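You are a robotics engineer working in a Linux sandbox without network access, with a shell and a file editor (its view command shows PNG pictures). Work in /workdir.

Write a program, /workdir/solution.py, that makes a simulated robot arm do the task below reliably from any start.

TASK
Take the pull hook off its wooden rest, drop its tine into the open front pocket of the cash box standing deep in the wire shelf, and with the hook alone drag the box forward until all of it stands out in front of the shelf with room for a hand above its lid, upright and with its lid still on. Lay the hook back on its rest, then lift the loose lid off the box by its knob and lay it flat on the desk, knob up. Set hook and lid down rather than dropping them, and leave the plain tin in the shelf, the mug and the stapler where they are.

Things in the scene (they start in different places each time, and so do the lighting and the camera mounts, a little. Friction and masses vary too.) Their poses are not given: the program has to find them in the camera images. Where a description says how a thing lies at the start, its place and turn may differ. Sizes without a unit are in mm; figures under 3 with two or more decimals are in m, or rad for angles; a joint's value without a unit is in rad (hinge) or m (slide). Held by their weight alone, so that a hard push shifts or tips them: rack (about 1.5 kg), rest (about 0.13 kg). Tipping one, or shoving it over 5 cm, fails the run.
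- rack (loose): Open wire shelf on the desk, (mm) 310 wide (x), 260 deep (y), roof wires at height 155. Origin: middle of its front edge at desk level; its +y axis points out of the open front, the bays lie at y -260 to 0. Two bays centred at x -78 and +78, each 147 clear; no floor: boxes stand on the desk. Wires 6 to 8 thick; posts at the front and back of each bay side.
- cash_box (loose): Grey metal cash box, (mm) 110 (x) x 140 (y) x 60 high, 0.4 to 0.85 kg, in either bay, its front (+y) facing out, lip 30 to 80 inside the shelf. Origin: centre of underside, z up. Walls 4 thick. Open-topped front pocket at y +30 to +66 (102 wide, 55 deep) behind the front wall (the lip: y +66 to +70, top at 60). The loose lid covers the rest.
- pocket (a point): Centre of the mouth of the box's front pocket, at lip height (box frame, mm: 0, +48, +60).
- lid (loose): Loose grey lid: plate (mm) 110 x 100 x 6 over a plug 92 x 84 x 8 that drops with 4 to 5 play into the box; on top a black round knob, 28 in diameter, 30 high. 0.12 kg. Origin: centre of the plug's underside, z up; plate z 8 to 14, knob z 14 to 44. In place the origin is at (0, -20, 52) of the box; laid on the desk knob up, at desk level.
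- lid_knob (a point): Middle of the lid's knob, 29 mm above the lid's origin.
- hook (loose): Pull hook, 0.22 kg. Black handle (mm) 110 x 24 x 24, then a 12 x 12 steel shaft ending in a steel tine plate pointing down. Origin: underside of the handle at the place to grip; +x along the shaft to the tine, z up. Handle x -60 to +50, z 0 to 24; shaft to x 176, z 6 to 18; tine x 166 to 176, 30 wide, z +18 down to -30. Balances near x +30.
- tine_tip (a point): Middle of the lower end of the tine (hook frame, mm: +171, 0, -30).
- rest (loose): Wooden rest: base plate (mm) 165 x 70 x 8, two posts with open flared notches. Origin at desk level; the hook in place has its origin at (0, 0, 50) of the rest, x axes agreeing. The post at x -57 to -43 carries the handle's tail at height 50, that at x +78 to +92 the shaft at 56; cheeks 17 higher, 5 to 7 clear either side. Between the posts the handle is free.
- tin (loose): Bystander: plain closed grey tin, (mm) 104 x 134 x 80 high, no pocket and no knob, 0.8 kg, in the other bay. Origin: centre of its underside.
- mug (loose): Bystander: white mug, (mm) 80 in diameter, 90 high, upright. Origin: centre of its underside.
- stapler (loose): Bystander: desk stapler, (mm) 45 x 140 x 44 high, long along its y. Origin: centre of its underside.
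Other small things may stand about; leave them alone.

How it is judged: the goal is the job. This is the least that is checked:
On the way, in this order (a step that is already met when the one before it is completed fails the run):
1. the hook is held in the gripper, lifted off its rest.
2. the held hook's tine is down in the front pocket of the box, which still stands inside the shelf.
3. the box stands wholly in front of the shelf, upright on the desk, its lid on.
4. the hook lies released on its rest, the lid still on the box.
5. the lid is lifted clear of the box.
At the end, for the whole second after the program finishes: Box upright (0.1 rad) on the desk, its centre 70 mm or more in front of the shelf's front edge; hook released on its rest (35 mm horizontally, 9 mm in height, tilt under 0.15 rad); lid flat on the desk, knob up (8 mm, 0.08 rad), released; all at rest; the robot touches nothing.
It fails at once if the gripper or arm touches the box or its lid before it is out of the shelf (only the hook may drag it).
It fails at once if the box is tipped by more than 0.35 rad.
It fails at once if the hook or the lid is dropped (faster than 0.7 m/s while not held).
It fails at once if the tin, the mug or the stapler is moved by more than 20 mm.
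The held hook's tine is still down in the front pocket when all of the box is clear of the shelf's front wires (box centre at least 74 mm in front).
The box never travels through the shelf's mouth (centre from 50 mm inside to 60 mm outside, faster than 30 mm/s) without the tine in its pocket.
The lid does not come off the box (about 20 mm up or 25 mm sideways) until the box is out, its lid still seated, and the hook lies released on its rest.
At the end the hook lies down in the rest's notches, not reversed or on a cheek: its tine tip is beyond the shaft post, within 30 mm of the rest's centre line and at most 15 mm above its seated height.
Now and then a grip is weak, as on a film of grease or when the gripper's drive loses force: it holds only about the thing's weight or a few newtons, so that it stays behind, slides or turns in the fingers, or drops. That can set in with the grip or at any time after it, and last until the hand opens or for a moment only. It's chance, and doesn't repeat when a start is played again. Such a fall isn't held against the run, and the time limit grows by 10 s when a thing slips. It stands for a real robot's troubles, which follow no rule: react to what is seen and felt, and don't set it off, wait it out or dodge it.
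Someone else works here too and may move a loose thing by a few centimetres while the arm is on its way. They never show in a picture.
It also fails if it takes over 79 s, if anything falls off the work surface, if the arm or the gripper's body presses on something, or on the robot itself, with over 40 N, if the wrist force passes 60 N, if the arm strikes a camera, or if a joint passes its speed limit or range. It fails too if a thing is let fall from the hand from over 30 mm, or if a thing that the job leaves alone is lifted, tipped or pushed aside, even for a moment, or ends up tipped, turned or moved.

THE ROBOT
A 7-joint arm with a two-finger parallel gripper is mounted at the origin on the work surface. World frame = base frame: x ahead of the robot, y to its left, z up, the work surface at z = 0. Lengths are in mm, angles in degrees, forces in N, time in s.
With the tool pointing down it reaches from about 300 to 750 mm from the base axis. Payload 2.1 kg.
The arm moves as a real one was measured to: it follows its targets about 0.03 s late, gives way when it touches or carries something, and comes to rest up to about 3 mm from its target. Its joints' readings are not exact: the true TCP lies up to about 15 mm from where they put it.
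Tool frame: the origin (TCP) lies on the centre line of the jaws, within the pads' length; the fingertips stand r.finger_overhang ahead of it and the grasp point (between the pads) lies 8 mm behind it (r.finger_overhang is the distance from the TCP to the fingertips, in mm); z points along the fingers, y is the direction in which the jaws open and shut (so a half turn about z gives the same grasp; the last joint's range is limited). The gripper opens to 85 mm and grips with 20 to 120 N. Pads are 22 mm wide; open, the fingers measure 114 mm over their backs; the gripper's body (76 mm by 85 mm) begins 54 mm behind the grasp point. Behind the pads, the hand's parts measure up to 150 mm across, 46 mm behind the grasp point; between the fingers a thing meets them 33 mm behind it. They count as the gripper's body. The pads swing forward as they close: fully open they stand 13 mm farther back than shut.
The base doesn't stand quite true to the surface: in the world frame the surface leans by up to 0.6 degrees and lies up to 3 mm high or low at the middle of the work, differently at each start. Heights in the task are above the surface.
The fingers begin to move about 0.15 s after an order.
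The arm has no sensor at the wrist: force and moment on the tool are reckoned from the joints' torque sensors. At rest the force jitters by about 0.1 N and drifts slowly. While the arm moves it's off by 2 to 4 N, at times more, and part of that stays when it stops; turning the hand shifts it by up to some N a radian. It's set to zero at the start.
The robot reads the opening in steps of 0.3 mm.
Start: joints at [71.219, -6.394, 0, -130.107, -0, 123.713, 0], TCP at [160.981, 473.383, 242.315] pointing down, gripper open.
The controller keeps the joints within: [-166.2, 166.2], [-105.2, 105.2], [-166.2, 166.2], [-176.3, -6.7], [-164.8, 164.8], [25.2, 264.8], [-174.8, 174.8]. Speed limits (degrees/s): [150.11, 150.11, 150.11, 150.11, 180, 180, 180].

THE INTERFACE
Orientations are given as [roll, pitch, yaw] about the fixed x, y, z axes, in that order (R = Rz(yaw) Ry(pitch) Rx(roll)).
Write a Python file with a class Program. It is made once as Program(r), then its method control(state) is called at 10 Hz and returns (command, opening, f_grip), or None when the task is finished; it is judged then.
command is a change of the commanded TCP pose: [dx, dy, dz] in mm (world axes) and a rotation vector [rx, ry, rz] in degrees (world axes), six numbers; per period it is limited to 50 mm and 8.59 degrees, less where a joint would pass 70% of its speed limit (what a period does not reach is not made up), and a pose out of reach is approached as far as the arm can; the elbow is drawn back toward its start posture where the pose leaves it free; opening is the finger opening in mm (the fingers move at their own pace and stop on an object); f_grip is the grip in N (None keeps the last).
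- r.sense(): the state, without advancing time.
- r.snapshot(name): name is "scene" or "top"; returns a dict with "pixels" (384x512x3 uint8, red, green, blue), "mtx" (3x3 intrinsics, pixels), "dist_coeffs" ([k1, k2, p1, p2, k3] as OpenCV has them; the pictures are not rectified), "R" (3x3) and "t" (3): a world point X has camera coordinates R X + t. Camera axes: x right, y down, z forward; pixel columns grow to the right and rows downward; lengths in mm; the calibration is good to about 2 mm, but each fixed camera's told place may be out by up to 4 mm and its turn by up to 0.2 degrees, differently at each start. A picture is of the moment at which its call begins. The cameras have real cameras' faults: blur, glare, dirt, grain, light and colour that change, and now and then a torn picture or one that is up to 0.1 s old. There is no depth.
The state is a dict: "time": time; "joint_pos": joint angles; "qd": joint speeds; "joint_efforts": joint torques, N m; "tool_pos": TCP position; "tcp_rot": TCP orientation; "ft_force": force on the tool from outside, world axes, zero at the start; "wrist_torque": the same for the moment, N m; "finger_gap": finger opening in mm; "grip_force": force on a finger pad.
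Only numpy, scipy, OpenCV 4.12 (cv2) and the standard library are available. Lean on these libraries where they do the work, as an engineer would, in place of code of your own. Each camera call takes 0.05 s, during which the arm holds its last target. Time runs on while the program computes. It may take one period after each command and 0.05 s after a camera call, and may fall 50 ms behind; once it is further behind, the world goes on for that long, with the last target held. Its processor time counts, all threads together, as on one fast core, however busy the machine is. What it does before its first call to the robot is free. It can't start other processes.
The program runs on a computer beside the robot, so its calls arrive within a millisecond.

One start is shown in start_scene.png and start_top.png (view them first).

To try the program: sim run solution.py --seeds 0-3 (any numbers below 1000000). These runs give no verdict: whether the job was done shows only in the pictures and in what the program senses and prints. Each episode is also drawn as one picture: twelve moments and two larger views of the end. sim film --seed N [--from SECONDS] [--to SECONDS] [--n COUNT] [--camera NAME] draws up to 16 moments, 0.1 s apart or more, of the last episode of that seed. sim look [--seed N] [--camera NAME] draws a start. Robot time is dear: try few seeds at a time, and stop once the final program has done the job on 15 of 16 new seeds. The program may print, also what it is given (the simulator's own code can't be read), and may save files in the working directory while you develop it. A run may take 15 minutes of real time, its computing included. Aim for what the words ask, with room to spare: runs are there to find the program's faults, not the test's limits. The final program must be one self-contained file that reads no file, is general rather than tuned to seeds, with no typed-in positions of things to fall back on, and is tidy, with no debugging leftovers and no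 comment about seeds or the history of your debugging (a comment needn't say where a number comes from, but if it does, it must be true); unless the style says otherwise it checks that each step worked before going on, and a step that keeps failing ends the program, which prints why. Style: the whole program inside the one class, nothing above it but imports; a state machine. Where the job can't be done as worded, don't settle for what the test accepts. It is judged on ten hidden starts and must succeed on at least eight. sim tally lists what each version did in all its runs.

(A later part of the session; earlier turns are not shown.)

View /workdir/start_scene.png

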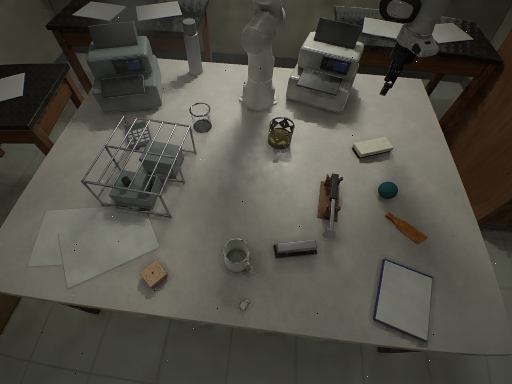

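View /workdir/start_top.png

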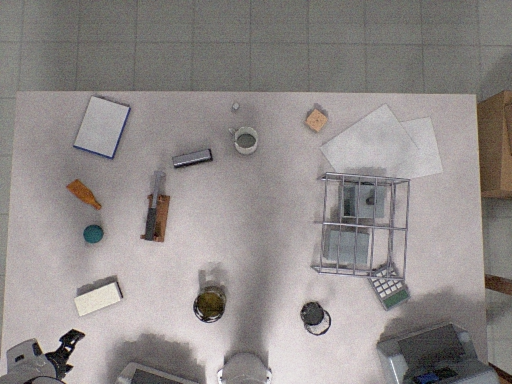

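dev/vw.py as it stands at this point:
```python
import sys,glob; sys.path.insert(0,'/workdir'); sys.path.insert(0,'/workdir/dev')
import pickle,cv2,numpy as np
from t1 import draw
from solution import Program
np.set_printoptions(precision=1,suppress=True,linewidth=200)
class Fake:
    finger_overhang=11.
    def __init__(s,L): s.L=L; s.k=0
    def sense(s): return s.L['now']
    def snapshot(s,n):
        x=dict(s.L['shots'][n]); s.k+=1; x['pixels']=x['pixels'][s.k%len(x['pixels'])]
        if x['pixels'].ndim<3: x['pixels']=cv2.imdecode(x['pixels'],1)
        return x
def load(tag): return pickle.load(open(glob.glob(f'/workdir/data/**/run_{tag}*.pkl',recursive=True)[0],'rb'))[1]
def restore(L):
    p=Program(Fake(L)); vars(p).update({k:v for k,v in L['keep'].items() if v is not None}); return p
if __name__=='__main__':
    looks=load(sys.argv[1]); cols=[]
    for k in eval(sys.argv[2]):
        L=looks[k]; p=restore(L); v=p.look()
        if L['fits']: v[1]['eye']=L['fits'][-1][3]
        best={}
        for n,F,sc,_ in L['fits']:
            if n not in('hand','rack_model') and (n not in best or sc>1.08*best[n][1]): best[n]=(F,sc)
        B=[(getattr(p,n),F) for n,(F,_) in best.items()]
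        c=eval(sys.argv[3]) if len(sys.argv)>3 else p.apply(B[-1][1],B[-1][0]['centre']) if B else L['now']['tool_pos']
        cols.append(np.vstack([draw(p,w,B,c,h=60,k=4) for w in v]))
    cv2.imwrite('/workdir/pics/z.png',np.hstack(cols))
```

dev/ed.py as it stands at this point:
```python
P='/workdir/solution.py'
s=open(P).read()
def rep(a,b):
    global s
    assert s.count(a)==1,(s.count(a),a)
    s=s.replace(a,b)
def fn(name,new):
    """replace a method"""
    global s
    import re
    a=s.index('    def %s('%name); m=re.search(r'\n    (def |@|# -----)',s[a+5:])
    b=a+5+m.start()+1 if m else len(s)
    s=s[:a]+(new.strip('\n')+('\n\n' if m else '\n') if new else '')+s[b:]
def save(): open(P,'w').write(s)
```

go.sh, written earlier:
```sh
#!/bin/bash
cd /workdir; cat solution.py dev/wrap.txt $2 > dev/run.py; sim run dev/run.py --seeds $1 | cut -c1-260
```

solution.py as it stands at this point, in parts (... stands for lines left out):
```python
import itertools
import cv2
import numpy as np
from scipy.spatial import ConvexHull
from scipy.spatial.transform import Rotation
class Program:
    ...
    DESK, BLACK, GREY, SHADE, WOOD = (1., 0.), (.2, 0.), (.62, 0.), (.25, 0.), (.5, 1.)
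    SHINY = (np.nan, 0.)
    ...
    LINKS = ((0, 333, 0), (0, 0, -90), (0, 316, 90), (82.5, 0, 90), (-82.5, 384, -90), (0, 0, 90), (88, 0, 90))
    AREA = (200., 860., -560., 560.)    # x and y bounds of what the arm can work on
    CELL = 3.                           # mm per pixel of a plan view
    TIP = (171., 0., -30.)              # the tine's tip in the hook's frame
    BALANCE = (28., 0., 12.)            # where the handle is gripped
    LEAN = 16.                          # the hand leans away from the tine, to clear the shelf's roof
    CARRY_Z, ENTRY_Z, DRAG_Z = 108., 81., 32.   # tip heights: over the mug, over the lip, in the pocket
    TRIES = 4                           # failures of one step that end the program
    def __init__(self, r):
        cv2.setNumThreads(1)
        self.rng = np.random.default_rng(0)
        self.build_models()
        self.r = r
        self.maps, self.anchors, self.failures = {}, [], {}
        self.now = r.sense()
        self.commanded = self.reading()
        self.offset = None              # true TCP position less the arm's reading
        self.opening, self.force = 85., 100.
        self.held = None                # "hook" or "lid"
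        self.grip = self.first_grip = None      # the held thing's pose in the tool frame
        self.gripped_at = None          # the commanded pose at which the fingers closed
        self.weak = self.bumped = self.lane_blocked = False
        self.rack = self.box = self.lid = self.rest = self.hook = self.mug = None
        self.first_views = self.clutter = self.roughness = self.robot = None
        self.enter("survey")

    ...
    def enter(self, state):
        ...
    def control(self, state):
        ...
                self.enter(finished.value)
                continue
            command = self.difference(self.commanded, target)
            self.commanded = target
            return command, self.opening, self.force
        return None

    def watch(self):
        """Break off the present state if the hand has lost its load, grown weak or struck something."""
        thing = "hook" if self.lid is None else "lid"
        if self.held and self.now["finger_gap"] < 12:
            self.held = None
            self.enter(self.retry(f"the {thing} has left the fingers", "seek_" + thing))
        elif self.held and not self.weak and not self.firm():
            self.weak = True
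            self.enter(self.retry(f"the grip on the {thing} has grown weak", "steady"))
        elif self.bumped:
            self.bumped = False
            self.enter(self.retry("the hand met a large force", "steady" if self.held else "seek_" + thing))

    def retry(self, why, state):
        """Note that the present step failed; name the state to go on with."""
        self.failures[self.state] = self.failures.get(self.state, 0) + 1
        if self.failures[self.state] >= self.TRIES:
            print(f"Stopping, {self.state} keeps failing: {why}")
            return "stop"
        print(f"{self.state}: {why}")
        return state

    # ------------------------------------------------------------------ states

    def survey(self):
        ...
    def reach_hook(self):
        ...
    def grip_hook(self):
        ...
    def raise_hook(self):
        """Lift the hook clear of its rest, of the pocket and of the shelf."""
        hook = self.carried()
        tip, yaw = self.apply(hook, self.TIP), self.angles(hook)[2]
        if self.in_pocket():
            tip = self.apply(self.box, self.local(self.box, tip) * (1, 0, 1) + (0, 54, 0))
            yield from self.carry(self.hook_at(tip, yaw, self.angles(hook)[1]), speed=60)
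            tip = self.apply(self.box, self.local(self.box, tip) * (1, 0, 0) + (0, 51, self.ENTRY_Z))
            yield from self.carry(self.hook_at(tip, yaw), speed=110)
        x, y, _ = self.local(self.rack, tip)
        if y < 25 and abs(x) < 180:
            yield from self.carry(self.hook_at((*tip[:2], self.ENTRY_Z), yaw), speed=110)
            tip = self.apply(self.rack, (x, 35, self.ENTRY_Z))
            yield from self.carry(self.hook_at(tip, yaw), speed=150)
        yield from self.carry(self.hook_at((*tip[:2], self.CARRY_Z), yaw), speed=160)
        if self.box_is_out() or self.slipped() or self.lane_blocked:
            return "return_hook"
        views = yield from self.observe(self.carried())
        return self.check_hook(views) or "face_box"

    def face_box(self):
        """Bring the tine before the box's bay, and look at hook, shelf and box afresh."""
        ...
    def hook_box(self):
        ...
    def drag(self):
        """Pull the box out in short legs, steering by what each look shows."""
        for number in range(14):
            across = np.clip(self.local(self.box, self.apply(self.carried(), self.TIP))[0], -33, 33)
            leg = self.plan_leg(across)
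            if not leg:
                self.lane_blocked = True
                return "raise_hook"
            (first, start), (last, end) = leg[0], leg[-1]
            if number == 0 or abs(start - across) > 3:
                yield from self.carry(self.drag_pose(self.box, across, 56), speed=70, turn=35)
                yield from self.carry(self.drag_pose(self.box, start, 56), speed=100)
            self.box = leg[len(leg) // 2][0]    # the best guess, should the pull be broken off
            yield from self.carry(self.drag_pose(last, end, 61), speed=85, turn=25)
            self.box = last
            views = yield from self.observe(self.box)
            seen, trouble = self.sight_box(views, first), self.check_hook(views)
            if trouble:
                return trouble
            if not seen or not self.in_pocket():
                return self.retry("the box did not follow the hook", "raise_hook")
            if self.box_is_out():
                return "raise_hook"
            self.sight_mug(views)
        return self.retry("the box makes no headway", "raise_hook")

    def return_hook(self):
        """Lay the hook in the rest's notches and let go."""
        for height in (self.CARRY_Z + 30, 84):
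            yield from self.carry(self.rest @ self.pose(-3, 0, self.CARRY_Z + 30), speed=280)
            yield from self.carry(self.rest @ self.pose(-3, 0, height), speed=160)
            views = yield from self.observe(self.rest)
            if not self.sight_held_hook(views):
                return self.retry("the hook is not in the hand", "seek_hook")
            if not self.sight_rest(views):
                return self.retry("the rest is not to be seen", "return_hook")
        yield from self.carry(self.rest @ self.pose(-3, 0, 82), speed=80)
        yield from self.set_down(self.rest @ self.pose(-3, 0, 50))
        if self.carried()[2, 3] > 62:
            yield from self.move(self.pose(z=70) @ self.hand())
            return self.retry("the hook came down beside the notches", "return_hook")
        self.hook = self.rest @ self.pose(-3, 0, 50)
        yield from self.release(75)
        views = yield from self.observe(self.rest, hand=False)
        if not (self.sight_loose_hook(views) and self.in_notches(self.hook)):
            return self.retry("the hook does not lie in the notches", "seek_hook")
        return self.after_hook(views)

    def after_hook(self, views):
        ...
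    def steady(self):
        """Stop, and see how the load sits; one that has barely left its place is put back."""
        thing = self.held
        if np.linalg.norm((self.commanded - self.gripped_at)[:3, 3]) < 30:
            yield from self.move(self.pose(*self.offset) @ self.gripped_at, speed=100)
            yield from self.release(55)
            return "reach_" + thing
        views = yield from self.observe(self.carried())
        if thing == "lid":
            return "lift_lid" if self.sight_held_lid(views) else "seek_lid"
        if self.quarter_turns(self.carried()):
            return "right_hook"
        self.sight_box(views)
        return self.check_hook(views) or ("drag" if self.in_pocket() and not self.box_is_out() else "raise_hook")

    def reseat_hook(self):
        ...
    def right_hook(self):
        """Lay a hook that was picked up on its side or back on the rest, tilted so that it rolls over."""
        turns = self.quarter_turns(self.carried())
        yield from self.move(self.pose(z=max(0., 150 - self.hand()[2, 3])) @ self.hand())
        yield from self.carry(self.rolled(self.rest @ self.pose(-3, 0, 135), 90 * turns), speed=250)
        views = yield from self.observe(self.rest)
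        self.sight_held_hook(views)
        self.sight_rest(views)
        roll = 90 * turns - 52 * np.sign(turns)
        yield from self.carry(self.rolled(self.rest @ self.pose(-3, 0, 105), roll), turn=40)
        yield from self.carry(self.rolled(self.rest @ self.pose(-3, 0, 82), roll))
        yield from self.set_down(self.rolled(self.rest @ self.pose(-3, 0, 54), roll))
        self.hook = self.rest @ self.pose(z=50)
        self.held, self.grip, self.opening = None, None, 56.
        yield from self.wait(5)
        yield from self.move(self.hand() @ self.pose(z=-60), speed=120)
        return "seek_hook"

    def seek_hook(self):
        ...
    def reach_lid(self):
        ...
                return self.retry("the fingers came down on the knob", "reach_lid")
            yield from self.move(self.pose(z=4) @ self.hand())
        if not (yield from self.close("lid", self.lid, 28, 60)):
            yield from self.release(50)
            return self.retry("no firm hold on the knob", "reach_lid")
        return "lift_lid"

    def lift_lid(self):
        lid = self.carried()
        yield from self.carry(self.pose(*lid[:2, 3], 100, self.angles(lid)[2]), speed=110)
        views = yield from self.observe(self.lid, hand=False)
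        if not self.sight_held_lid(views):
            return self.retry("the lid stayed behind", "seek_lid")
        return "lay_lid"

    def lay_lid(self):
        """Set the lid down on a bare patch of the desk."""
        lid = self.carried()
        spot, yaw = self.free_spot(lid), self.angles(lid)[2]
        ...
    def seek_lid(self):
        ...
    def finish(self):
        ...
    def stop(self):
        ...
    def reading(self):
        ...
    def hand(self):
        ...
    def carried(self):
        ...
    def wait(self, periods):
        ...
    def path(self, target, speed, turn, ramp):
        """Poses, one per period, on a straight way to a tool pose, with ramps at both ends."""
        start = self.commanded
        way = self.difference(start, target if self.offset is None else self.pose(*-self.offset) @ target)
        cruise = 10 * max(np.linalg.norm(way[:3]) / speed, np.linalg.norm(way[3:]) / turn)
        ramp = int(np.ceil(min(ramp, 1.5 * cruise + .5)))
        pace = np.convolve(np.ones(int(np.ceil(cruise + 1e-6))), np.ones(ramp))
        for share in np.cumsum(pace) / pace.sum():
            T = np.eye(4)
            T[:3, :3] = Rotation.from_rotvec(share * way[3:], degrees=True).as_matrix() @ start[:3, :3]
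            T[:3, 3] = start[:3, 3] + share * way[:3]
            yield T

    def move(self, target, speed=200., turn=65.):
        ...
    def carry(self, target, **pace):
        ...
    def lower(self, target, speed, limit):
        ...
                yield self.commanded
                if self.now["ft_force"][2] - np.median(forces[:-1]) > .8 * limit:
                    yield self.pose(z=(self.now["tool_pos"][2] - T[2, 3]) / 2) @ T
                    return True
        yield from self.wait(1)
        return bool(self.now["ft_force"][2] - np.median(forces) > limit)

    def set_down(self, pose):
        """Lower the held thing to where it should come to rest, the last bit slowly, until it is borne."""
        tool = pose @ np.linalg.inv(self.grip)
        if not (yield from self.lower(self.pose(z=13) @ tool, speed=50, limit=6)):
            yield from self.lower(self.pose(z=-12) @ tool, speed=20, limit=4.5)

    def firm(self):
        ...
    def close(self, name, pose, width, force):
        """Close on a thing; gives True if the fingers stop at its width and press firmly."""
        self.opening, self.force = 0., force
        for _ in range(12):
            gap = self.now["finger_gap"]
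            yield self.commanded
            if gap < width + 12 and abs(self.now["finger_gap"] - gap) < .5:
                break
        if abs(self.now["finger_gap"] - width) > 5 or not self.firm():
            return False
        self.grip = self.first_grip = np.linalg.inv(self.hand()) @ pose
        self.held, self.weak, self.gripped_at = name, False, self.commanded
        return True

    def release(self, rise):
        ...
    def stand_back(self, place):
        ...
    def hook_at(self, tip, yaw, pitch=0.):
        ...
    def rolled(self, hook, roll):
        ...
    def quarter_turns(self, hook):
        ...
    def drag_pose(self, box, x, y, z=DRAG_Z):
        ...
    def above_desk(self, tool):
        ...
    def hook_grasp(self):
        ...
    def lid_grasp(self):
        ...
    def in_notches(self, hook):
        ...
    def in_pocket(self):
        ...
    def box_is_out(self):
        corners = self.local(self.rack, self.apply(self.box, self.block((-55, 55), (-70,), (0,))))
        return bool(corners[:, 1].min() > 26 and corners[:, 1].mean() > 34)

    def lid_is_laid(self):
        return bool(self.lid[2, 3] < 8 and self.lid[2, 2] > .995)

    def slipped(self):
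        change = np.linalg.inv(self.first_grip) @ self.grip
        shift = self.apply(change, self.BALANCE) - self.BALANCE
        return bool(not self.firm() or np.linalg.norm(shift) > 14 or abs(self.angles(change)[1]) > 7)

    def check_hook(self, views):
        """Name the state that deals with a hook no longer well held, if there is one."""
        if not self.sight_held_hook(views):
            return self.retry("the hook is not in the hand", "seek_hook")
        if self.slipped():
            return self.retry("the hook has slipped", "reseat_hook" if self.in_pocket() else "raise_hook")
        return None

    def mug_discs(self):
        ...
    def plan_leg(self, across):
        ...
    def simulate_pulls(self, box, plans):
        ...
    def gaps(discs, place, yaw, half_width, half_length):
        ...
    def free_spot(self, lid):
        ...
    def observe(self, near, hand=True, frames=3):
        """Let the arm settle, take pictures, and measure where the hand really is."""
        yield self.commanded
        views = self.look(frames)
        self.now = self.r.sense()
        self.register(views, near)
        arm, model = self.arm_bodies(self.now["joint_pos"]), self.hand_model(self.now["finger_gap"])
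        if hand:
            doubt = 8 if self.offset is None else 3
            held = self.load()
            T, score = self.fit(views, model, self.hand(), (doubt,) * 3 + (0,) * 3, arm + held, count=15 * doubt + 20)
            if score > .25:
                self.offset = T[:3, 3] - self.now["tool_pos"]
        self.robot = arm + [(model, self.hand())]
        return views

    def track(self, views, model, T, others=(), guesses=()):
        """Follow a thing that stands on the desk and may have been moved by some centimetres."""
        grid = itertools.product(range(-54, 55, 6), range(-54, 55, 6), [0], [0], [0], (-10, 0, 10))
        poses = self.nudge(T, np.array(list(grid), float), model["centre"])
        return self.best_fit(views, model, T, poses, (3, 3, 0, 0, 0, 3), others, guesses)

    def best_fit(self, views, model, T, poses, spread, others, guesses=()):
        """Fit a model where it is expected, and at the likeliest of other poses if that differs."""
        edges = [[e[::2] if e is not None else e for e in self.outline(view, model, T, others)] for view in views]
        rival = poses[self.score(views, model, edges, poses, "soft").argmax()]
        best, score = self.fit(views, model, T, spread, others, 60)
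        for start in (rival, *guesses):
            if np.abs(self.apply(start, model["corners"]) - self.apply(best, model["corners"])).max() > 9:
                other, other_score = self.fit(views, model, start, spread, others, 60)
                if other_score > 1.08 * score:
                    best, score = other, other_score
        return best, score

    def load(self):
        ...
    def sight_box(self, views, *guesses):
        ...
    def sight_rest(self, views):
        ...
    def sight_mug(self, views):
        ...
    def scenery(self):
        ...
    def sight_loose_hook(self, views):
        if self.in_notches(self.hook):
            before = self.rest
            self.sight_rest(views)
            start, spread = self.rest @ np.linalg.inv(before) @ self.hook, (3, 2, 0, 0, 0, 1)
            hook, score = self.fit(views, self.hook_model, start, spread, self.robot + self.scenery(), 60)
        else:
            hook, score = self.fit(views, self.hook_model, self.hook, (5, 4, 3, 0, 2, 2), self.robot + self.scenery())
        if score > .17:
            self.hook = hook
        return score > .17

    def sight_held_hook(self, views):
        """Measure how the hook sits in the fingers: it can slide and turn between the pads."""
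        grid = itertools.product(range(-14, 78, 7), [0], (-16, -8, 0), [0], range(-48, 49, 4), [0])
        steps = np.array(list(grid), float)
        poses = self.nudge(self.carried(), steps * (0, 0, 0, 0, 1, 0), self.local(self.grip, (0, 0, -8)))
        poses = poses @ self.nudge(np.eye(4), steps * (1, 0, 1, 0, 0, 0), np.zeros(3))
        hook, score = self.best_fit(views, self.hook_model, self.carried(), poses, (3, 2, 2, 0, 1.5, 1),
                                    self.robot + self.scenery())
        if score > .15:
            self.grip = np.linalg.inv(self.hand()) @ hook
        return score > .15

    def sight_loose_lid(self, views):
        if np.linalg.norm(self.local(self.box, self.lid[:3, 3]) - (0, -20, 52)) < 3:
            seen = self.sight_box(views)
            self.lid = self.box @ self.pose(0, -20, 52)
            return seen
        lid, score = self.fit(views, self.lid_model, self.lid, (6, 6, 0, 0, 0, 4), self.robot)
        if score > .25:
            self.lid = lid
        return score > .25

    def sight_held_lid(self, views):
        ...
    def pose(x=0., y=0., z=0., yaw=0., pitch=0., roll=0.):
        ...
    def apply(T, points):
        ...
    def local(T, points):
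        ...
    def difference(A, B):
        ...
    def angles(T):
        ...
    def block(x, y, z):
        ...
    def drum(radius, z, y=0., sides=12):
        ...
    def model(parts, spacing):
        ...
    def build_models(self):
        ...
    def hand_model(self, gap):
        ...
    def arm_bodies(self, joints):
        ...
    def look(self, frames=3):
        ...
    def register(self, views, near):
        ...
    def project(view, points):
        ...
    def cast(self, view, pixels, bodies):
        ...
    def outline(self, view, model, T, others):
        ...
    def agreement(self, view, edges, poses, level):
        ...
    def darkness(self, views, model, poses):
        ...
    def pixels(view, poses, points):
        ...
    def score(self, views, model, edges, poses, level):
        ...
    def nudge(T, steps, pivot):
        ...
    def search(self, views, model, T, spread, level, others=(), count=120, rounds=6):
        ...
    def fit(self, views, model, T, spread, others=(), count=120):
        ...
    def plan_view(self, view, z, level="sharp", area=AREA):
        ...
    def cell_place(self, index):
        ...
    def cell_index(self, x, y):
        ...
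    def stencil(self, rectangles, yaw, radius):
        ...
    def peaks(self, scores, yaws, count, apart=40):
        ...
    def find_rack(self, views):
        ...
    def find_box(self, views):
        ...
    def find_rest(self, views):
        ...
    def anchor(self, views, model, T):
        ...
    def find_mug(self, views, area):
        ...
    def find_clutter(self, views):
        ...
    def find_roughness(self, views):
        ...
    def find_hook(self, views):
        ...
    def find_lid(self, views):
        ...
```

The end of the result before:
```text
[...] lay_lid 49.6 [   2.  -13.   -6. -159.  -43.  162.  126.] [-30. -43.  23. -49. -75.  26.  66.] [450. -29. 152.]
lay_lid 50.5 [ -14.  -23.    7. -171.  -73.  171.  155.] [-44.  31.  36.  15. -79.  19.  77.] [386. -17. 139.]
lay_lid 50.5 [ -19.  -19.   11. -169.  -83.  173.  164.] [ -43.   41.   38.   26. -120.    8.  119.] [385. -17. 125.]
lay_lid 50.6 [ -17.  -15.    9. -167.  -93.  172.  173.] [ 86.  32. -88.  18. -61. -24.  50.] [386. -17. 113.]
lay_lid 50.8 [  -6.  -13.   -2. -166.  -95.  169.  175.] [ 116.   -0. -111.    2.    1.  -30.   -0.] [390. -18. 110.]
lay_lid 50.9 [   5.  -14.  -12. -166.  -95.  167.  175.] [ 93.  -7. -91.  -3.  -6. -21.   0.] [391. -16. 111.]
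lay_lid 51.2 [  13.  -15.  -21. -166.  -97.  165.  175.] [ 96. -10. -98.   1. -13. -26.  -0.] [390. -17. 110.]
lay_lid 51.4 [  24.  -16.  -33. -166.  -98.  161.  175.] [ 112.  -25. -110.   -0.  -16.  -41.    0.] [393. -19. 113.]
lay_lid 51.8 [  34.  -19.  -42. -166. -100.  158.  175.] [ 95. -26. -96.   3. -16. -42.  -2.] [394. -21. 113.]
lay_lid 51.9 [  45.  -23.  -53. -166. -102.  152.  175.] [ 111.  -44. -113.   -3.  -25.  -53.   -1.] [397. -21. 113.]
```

```bash
cd /workdir; for f in data/run_*.txt data/old/run_159*.txt data/old/run_2649[23]*.txt; do echo $f; grep -E " hand " $f | sed 's/.*off//' | tr -d '\n' | tr -s ' '; echo; done; grep -h "hook_model" data/run_*.txt data/old/run_*.txt | awk '{print $2}' | sort -n | head -12 | tr '\n' ' '; python3 dev/vw.py 12306 '[16,17,19,20]'
```

View /workdir/pics/z.png

```text
data/run_12305_400.txt
 [ -4. -7. -11.2] [ -2.8 -6.6 -10.3] [ -2.7 -4.7 -12.9] [ -1.7 -5.9 -12.3] [ -3.9 -5.1 -10.4] [ -2.5 -4.4 -11.7] [ -2.2 -4.3 -13. ] [ -4. -5.3 -11.6] [ -4.7 -3.7 -11.4] [ -3.9 -4.6 -11.8] [ -5.1 -4.6 -11. ] [ -4.5 -3. -12.9] [ -6.4 -4.7 -13.6] [ -2.4 -5.9 -10.3] [-3.1 -7.5 -9.7] [-4.9 -5.2 -8.7] [-2.2 -4.6 -6.9]
data/run_12306_377.txt
 [-0.1 -6. -9.9] [ 0.8 -6. -9.6] [ 0. -5.4 -10.1] [ -0. -6.3 -13.4] [ -3. -5.3 -12. ] [ -3.4 -6.1 -12.6] [ -3.8 -4.5 -13.2] [ -2.5 -6.1 -14.6] [ -3. -4.3 -16.7] [ -4.6 -4.5 -17. ] [ -5.7 -3.4 -17.7] [ -7.4 -2. -18.2] [ -8.4 -1.3 -17.8] [ -8.7 -1.6 -18.6] [ -2.3 -4.2 -14.1] [ 1.3 -5.7 -8.1] [-1.8 -4.3 -6.5] [-1.2 -4.7 -3.9]
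data/old/run_15995_345.txt
 [ 0.6 -8.5 -6.1] [-0.2 -7.6 -7.1] [-3.6 -5.5 -6.1] [-3.9 -4.7 -7.8] [-3. -5.7 -7.8] [-3.9 -4.7 -7.7] [-3.9 -5.7 -8.8] [-1.7 -6.4 -8.1] [-0.9 -7.6 -8.1] [-3.8 -4.4 -7.8] [-2.5 -6.2 -7. ]
data/old/run_15996_503.txt
 [ 2.5 -2.5 -10.1] [ 3. -2.2 -9.9] [ 2.4 1.3 -11.3] [ 1.7 -0.6 -13.4] [ 0.4 0.1 -14.2] [ 1.2 1.1 -14.6] [ 3.5 1.3 -14.3] [ 2.7 0.5 -14.9] [ 1.7 1.5 -16.1] [ 1.9 -1.5 -11.3] [ 1.5 -2.2 -11. ] [ 4.1 -0.8 -13.2] [ 1.5 -0.8 -9.3]
data/old/run_15997_406.txt
 [-2.9 1.9 -6.2] [-2.7 2.3 -6.5] [-3.6 5.8 -7.7] [-3.9 6.2 -6.4] [-4.9 4.8 -5.6] [-5.2 5.6 -6.3] [-4.2 5.7 -6.3] [-2.8 2.9 -6.3] [-3.1 2.1 -5.9] [-3.9 4.9 -3.4] [-2.7 5.1 -4.8]
data/old/run_26492_391.txt
 [ -3.5 -5.6 -10.8] [ -5.5 -3.7 -12.7] [ -4.5 -2.2 -11.9] [ -5.5 -3.7 -12.6] [ -6.2 -2.3 -12.6] [ -6.3 -2.4 -13.5] [ -6.5 -1.8 -14.2] [ -7.1 -1.9 -15.1] [ -5.4 -3.4 -14.3] [ -4.3 -4.5 -12.5] [ -3.2 -3.9 -14.9]
data/old/run_26493_431.txt
 [-4.6 -5. -8.9] [-3.8 -5.2 -9.9] [-4.8 -2.6 -8.9] [-5.1 -3.2 -7.9] [-5.4 -3.6 -7.3] [-4.9 -3.6 -7.2] [-4.5 -3. -8. ] [-3.8 -5.3 -9.3] [-4.7 -5.5 -9.3] [-5.9 -4.2 -9. ]
0.19 0.20 0.22 0.22 0.22 0.22 0.22 0.23 0.23 0.24 0.25 0.26
```

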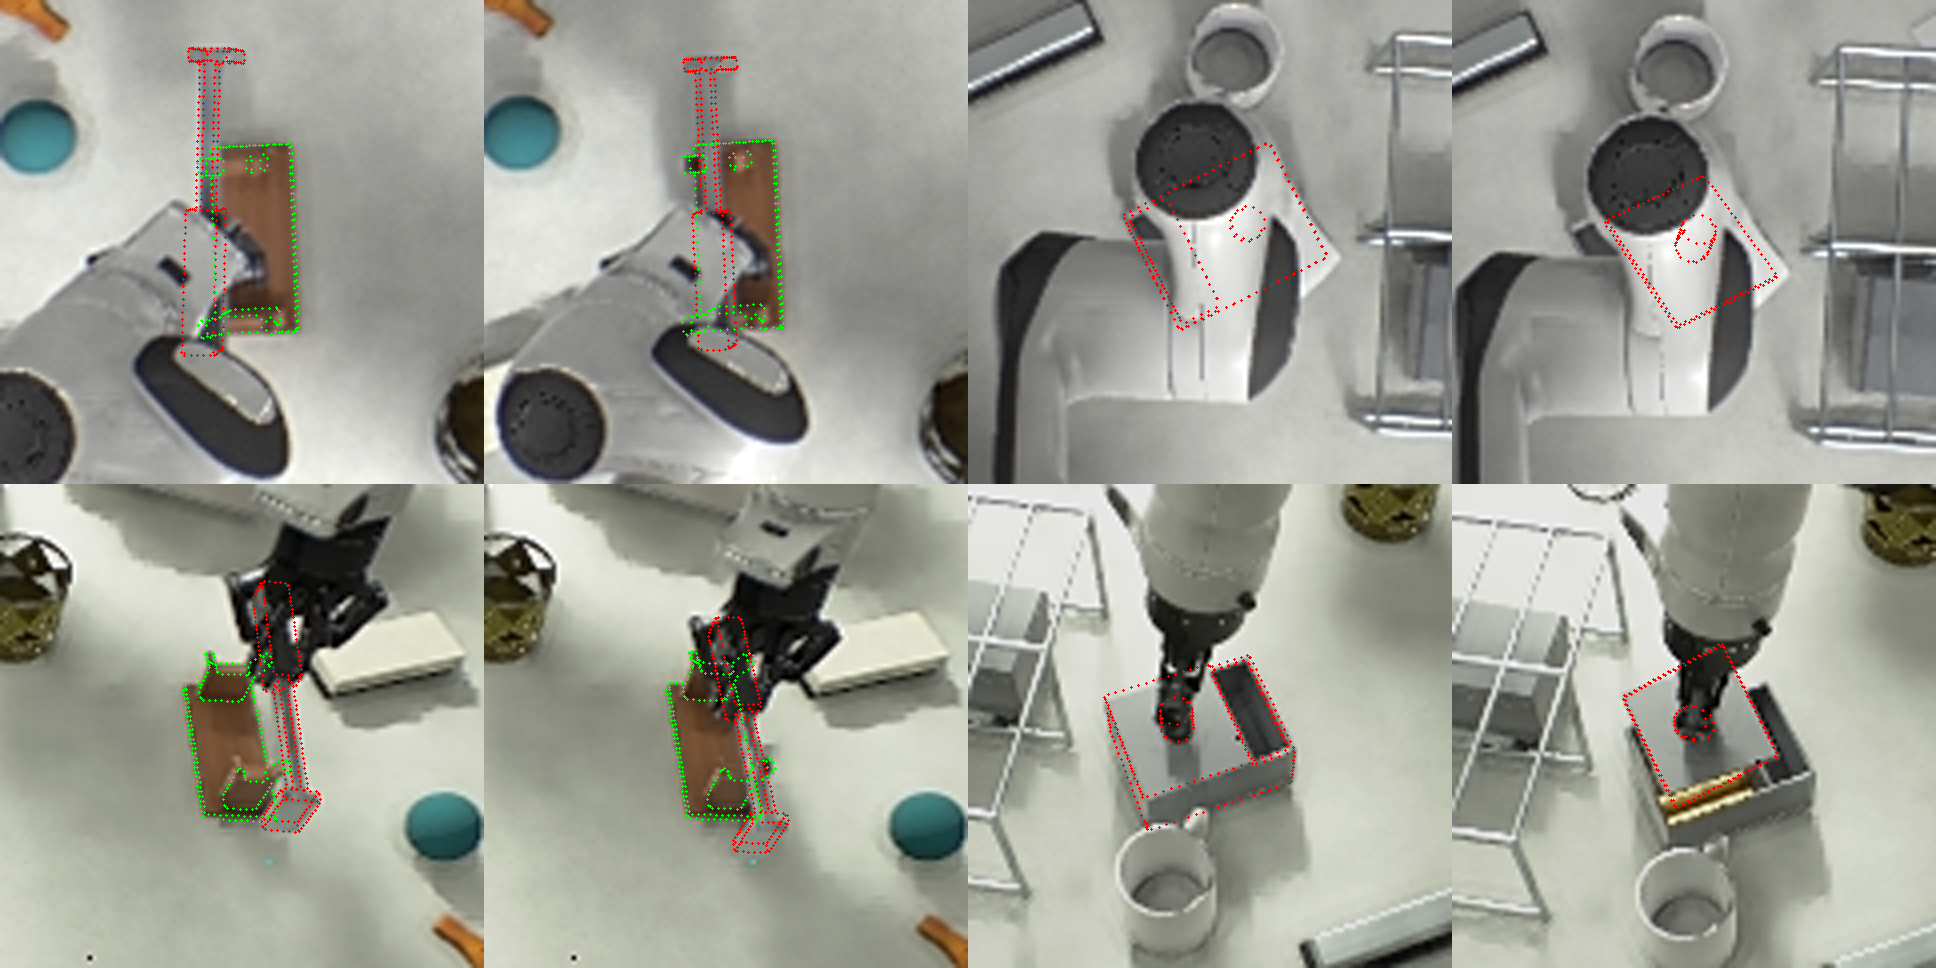

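```bash
cd /workdir; mv data/run_* data/old; cd dev; cat > e3.py <<'E'
from ed import *
import ed
rep('''        self.offset = None              # true TCP position less the arm's reading
''','''        self.sightings = []             # (the arm's reading, the true TCP position less that reading)
''')
rep('''        self.grip = self.first_grip = None      # the held thing's pose in the tool frame
        self.gripped_at = None          # the commanded pose at which the fingers closed
        self.weak = self.bumped = self.lane_blocked = False
''','''        self.grip = None                # the held thing's pose in the tool frame, as last seen
        self.seat = None                # the same, as it was gripped or has since slipped to
        self.gripped_at = None          # the tool's pose at the grip, until it has moved away
        self.weak = self.slid = self.bumped = self.lane_blocked = False
''')
fn('watch','''
    def watch(self):
        """Break off the present state if the hand has lost its load, grown weak or struck something."""
        thing = "hook" if self.lid is None else "lid"
        if self.gripped_at is not None and np.linalg.norm((self.hand() - self.gripped_at)[:3, 3]) > 25:
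            self.gripped_at = None
        if self.held and self.now["finger_gap"] < 12:
            self.held = None
            self.enter(self.retry(f"the {thing} has left the fingers", "seek_" + thing))
        elif self.held and not self.weak and not self.firm():
            self.weak = True
            if self.gripped_at is not None:
                self.enter(self.retry(f"the grip on the {thing} is weak", "put_back"))
            elif self.state in ("face_box", "hook_box", "drag"):
                self.enter(self.retry("the grip on the hook has grown weak", "steady"))
        elif self.bumped:
            self.bumped = False
            resume = {None: "seek_" + thing, "hook": "steady", "lid": "lift_lid"}[self.held]
            self.enter(self.retry("the hand met a large force", resume))
''')
fn('steady','''
    def put_back(self):
        """Return a thing that has barely left its place, to grip it anew."""
        thing = self.held
        yield from self.move(self.gripped_at, speed=100)
        yield from self.release(55)
        return "reach_" + thing

    def steady(self):
        """Stop, and see how the hook sits in the fingers."""
        views = yield from self.observe(self.carried(), hand=False)
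        if self.quarter_turns(self.carried()):
            return "right_hook"
        self.sight_box(views)
        return self.check_hook(views) or ("drag" if self.in_pocket() and not self.box_is_out() else "raise_hook")
''')
rep('''            self.box = last
            views = yield from self.observe(self.box)''','''            self.box = last
            views = yield from self.observe(self.box, hand=False)''')
rep('''            if not self.sight_held_hook(views):
                return self.retry("the hook is not in the hand", "seek_hook")
            if not self.sight_rest''','''            self.sight_held_hook(views)
            if not self.sight_rest''')
fn('lift_lid','''
    def lift_lid(self):
        """Lift the lid clear of the box; watch() sees to it that the knob stays in the fingers."""
        lid = self.carried()
        yield from self.carry(self.pose(*lid[:2, 3], 100, self.angles(lid)[2]), speed=110)
        return "lay_lid"
''')
rep('''        views = yield from self.observe(self.carried())
        if not self.sight_held_lid(views):
            return self.retry("the lid is not in the hand", "seek_lid")
        yield from self.set_down(self.pose(*spot, 0, yaw))
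        if self.carried()[2, 3] > 12:''','''        yield from self.set_down(self.pose(*spot, 0, yaw), 28)
        if self.carried()[2, 3] > 24:''')
rep("self.set_down(self.rest @ self.pose(-3, 0, 50))","self.set_down(self.rest @ self.pose(-3, 0, 50), 14)")
rep("self.set_down(self.rolled(self.rest @ self.pose(-3, 0, 54), roll))","self.set_down(self.rolled(self.rest @ self.pose(-3, 0, 54), roll), 14)")
rep("def set_down(self, pose):","def set_down(self, pose, slow):")
rep("the last bit slowly, until it is borne.","slowly for the last mm, until it is borne.")
rep("self.pose(z=13) @ tool","self.pose(z=slow) @ tool")
fn('sight_held_lid','')
fn('hand','''
    def offset(self, place):
        """How far the true TCP lies from a reading, going by the nearest sightings of the hand."""
        if not self.sightings:
            return np.zeros(3)
        places, offsets = map(np.array, zip(*self.sightings))
        weights = 1 / (np.linalg.norm(places[:, :2] - place[:2], axis=1) + 50) ** 3
        return weights @ offsets / weights.sum()

    def hand(self):
        """The tool's pose as the cameras see it."""
        return self.pose(*self.offset(self.now["tool_pos"])) @ self.reading()
''')
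rep('''        way = self.difference(start, target if self.offset is None else self.pose(*-self.offset) @ target)
''','''        offset = self.offset(target[:3, 3] - self.offset(target[:3, 3]))
        way = self.difference(start, self.pose(*-offset) @ target)
''')
rep('''        self.grip = self.first_grip = np.linalg.inv(self.hand()) @ pose
        self.held, self.weak, self.gripped_at = name, False, self.commanded
''','''        self.held, self.weak, self.slid, self.gripped_at = name, False, False, self.hand()
        self.grip = self.seat = np.linalg.inv(self.gripped_at) @ pose
''')
fn('slipped','''
    def slipped(self):
        return self.slid or not self.firm()
''')
rep('''        if not self.sight_held_hook(views):
            return self.retry("the hook is not in the hand", "seek_hook")
        if self.slipped''','''        self.sight_held_hook(views)
        if self.slipped''')
rep('''            doubt = 8 if self.offset is None else 3
            held = self.load()
            T, score = self.fit(views, model, self.hand(), (doubt,) * 3 + (0,) * 3, arm + held, count=15 * doubt + 20)
            if score > .25:
                self.offset = T[:3, 3] - self.now["tool_pos"]
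''','''            doubt = 3 if self.sightings else 8
            T, score = self.fit(views, model, self.hand(), (doubt,) * 3 + (0,) * 3, arm + self.load(), 25 * doubt)
            if score > .25:
                self.sightings.append((self.now["tool_pos"], T[:3, 3] - self.now["tool_pos"]))
''')
fn('sight_held_hook','''
    def sight_held_hook(self, views):
        """Measure how the hook sits in the fingers: it can slide and turn between the pads."""
        expected = self.hand() @ self.seat
        grid = itertools.product(range(-14, 78, 7), [0], (-16, -8, 0), [0], range(-48, 49, 4), [0])
        steps = np.array(list(grid), float)
        poses = self.nudge(expected, steps * (0, 0, 0, 0, 1, 0), self.local(self.seat, (0, 0, -8)))
        poses = poses @ self.nudge(np.eye(4), steps * (1, 0, 1, 0, 0, 0), np.zeros(3))
        hook, score = self.best_fit(views, self.hook_model, expected, poses, (3, 2, 2, 0, 1.2, 1),
                                    self.robot + self.scenery(), edge=1.2)
        if score > .17:
            self.grip = np.linalg.inv(self.hand()) @ hook
            change = np.linalg.inv(expected) @ hook
            if np.linalg.norm(self.apply(change, self.BALANCE) - self.BALANCE) > 13 or abs(self.angles(change)[1]) > 6:
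                self.seat, self.slid = self.grip, True
''')
rep("spread, others, guesses=()):\n        \"\"\"Fit a model where it is expected, and at the likeliest of other poses if that differs.\"\"\"","spread, others, guesses=(), edge=1.08):\n        \"\"\"Fit a model where it is expected; the likeliest of other poses wins if it is better by an edge.\"\"\"")
rep("other_score > 1.08 * score","other_score > edge * score")
rep('''            seen = self.sight_box(views)
            self.lid = self.box @ self.pose(0, -20, 52)
''','''            seen = self.sight_box(views)
            if np.linalg.norm(self.apply(self.box, (0, -20, 52)) - self.lid[:3, 3]) > 6:
                self.lid = self.box @ self.pose(0, -20, 52)
''')
rep("(0, -20, 52)) < 3:","(0, -20, 52)) < 7:")
save()
w=open('wrap.txt').read()
w=w.replace("first_grip offset","seat sightings roughness")
open('wrap.txt','w').write(w)
E
python3 e3.py
cat > inj1.txt <<'E'
# dev fault injection: let go of the load for a moment, once, at a chosen point
PLAN={0:('face_box',12),1:('drag',32),2:('lay_lid',5),3:('return_hook',9)}
def INJECT(s,st):
    if s.rest is None: return None
    if not hasattr(s,'inj'):
        ref={0:(463,338),1:(422,401),2:(516,205),3:(481,365)}
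        k=min(ref,key=lambda k:np.hypot(*(s.rest[:2,3]-ref[k]))); s.inj=[*PLAN[k],0]
    if s.state==s.inj[0] or s.inj[2]>=s.inj[1]: s.inj[2]+=1
    if s.inj[1]<=s.inj[2]<s.inj[1]+3:
        s.weak=True
        c,o,f=Base.control(s,st); return c,40,f
E
cd ..; dev/go.sh 0-3 dev/inj1.txt
```

```text
seed 0: ran (57.43 s, 2.93 s of it while the program computed)
  peaks (forces smoothed over 0.04 s; joint_speed as a share of its limit): {'wrist_N': 17.49, 'joint_speed': 0.79}
  printed:
    8.5 face_box: the hook has slipped
    8.8 raise_hook: the hook has left the fingers
    38.0 reach_hook: the fingers came down on something
    44.0 reach_hook: the fingers came down on something
    50.0 reach_hook: the fingers came down on something
    55.9 Stopping, reach_hook keeps failing: the fingers came down on something
    log 26840_460 t=56.0 min grip 0
seed 1: ran (52.25 s, 2.85 s of it while the program computed)
  peaks (forces smoothed over 0.04 s; joint_speed as a share of its limit): {'wrist_N': 6.39, 'joint_speed': 0.33}
  printed:
    16.4 drag: the hook has slipped
    16.6 raise_hook: the hook has left the fingers
    Done: the box is out, the hook is on its rest and the lid lies on the desk
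    log 26838_423 t=50.8 min grip 0
seed 2: ran (43.76 s, 2.26 s of it while the program computed)
  peaks (forces smoothed over 0.04 s; joint_speed as a share of its limit): {'wrist_N': 4.73, 'joint_speed': 0.36}
  printed:
    33.1 lift_lid: the grip on the lid is weak
    39.1 lay_lid: the lid has left the fingers
    Done: the box is out, the hook is on its rest and the lid lies on the desk
    log 26841_515 t=42.3 min grip 0
seed 3: ran (36.08 s, 4.17 s of it while the program computed)
  peaks (forces smoothed over 0.04 s; joint_speed as a share of its limit): {'wrist_N': 3.94, 'joint_speed': 0.32}
  printed:
    23.6 return_hook: the hook has left the fingers
    26.7 seek_hook: the hook is not to be seen
    29.1 seek_hook: the hook is not to be seen
    31.5 seek_hook: the hook is not to be seen
    33.9 Stopping, seek_hook keeps failing: the hook is not to be seen
    log 26843_481 t=34.7 min grip 0
seed 0 drawn, picture: /workdir/pics/film_79_0.png
seed 1 drawn, picture: /workdir/pics/film_79_1.png
seed 2 drawn, picture: /workdir/pics/film_79_2.png
seed 3 drawn, picture: /workdir/pics/film_79_3.png
4 run
```

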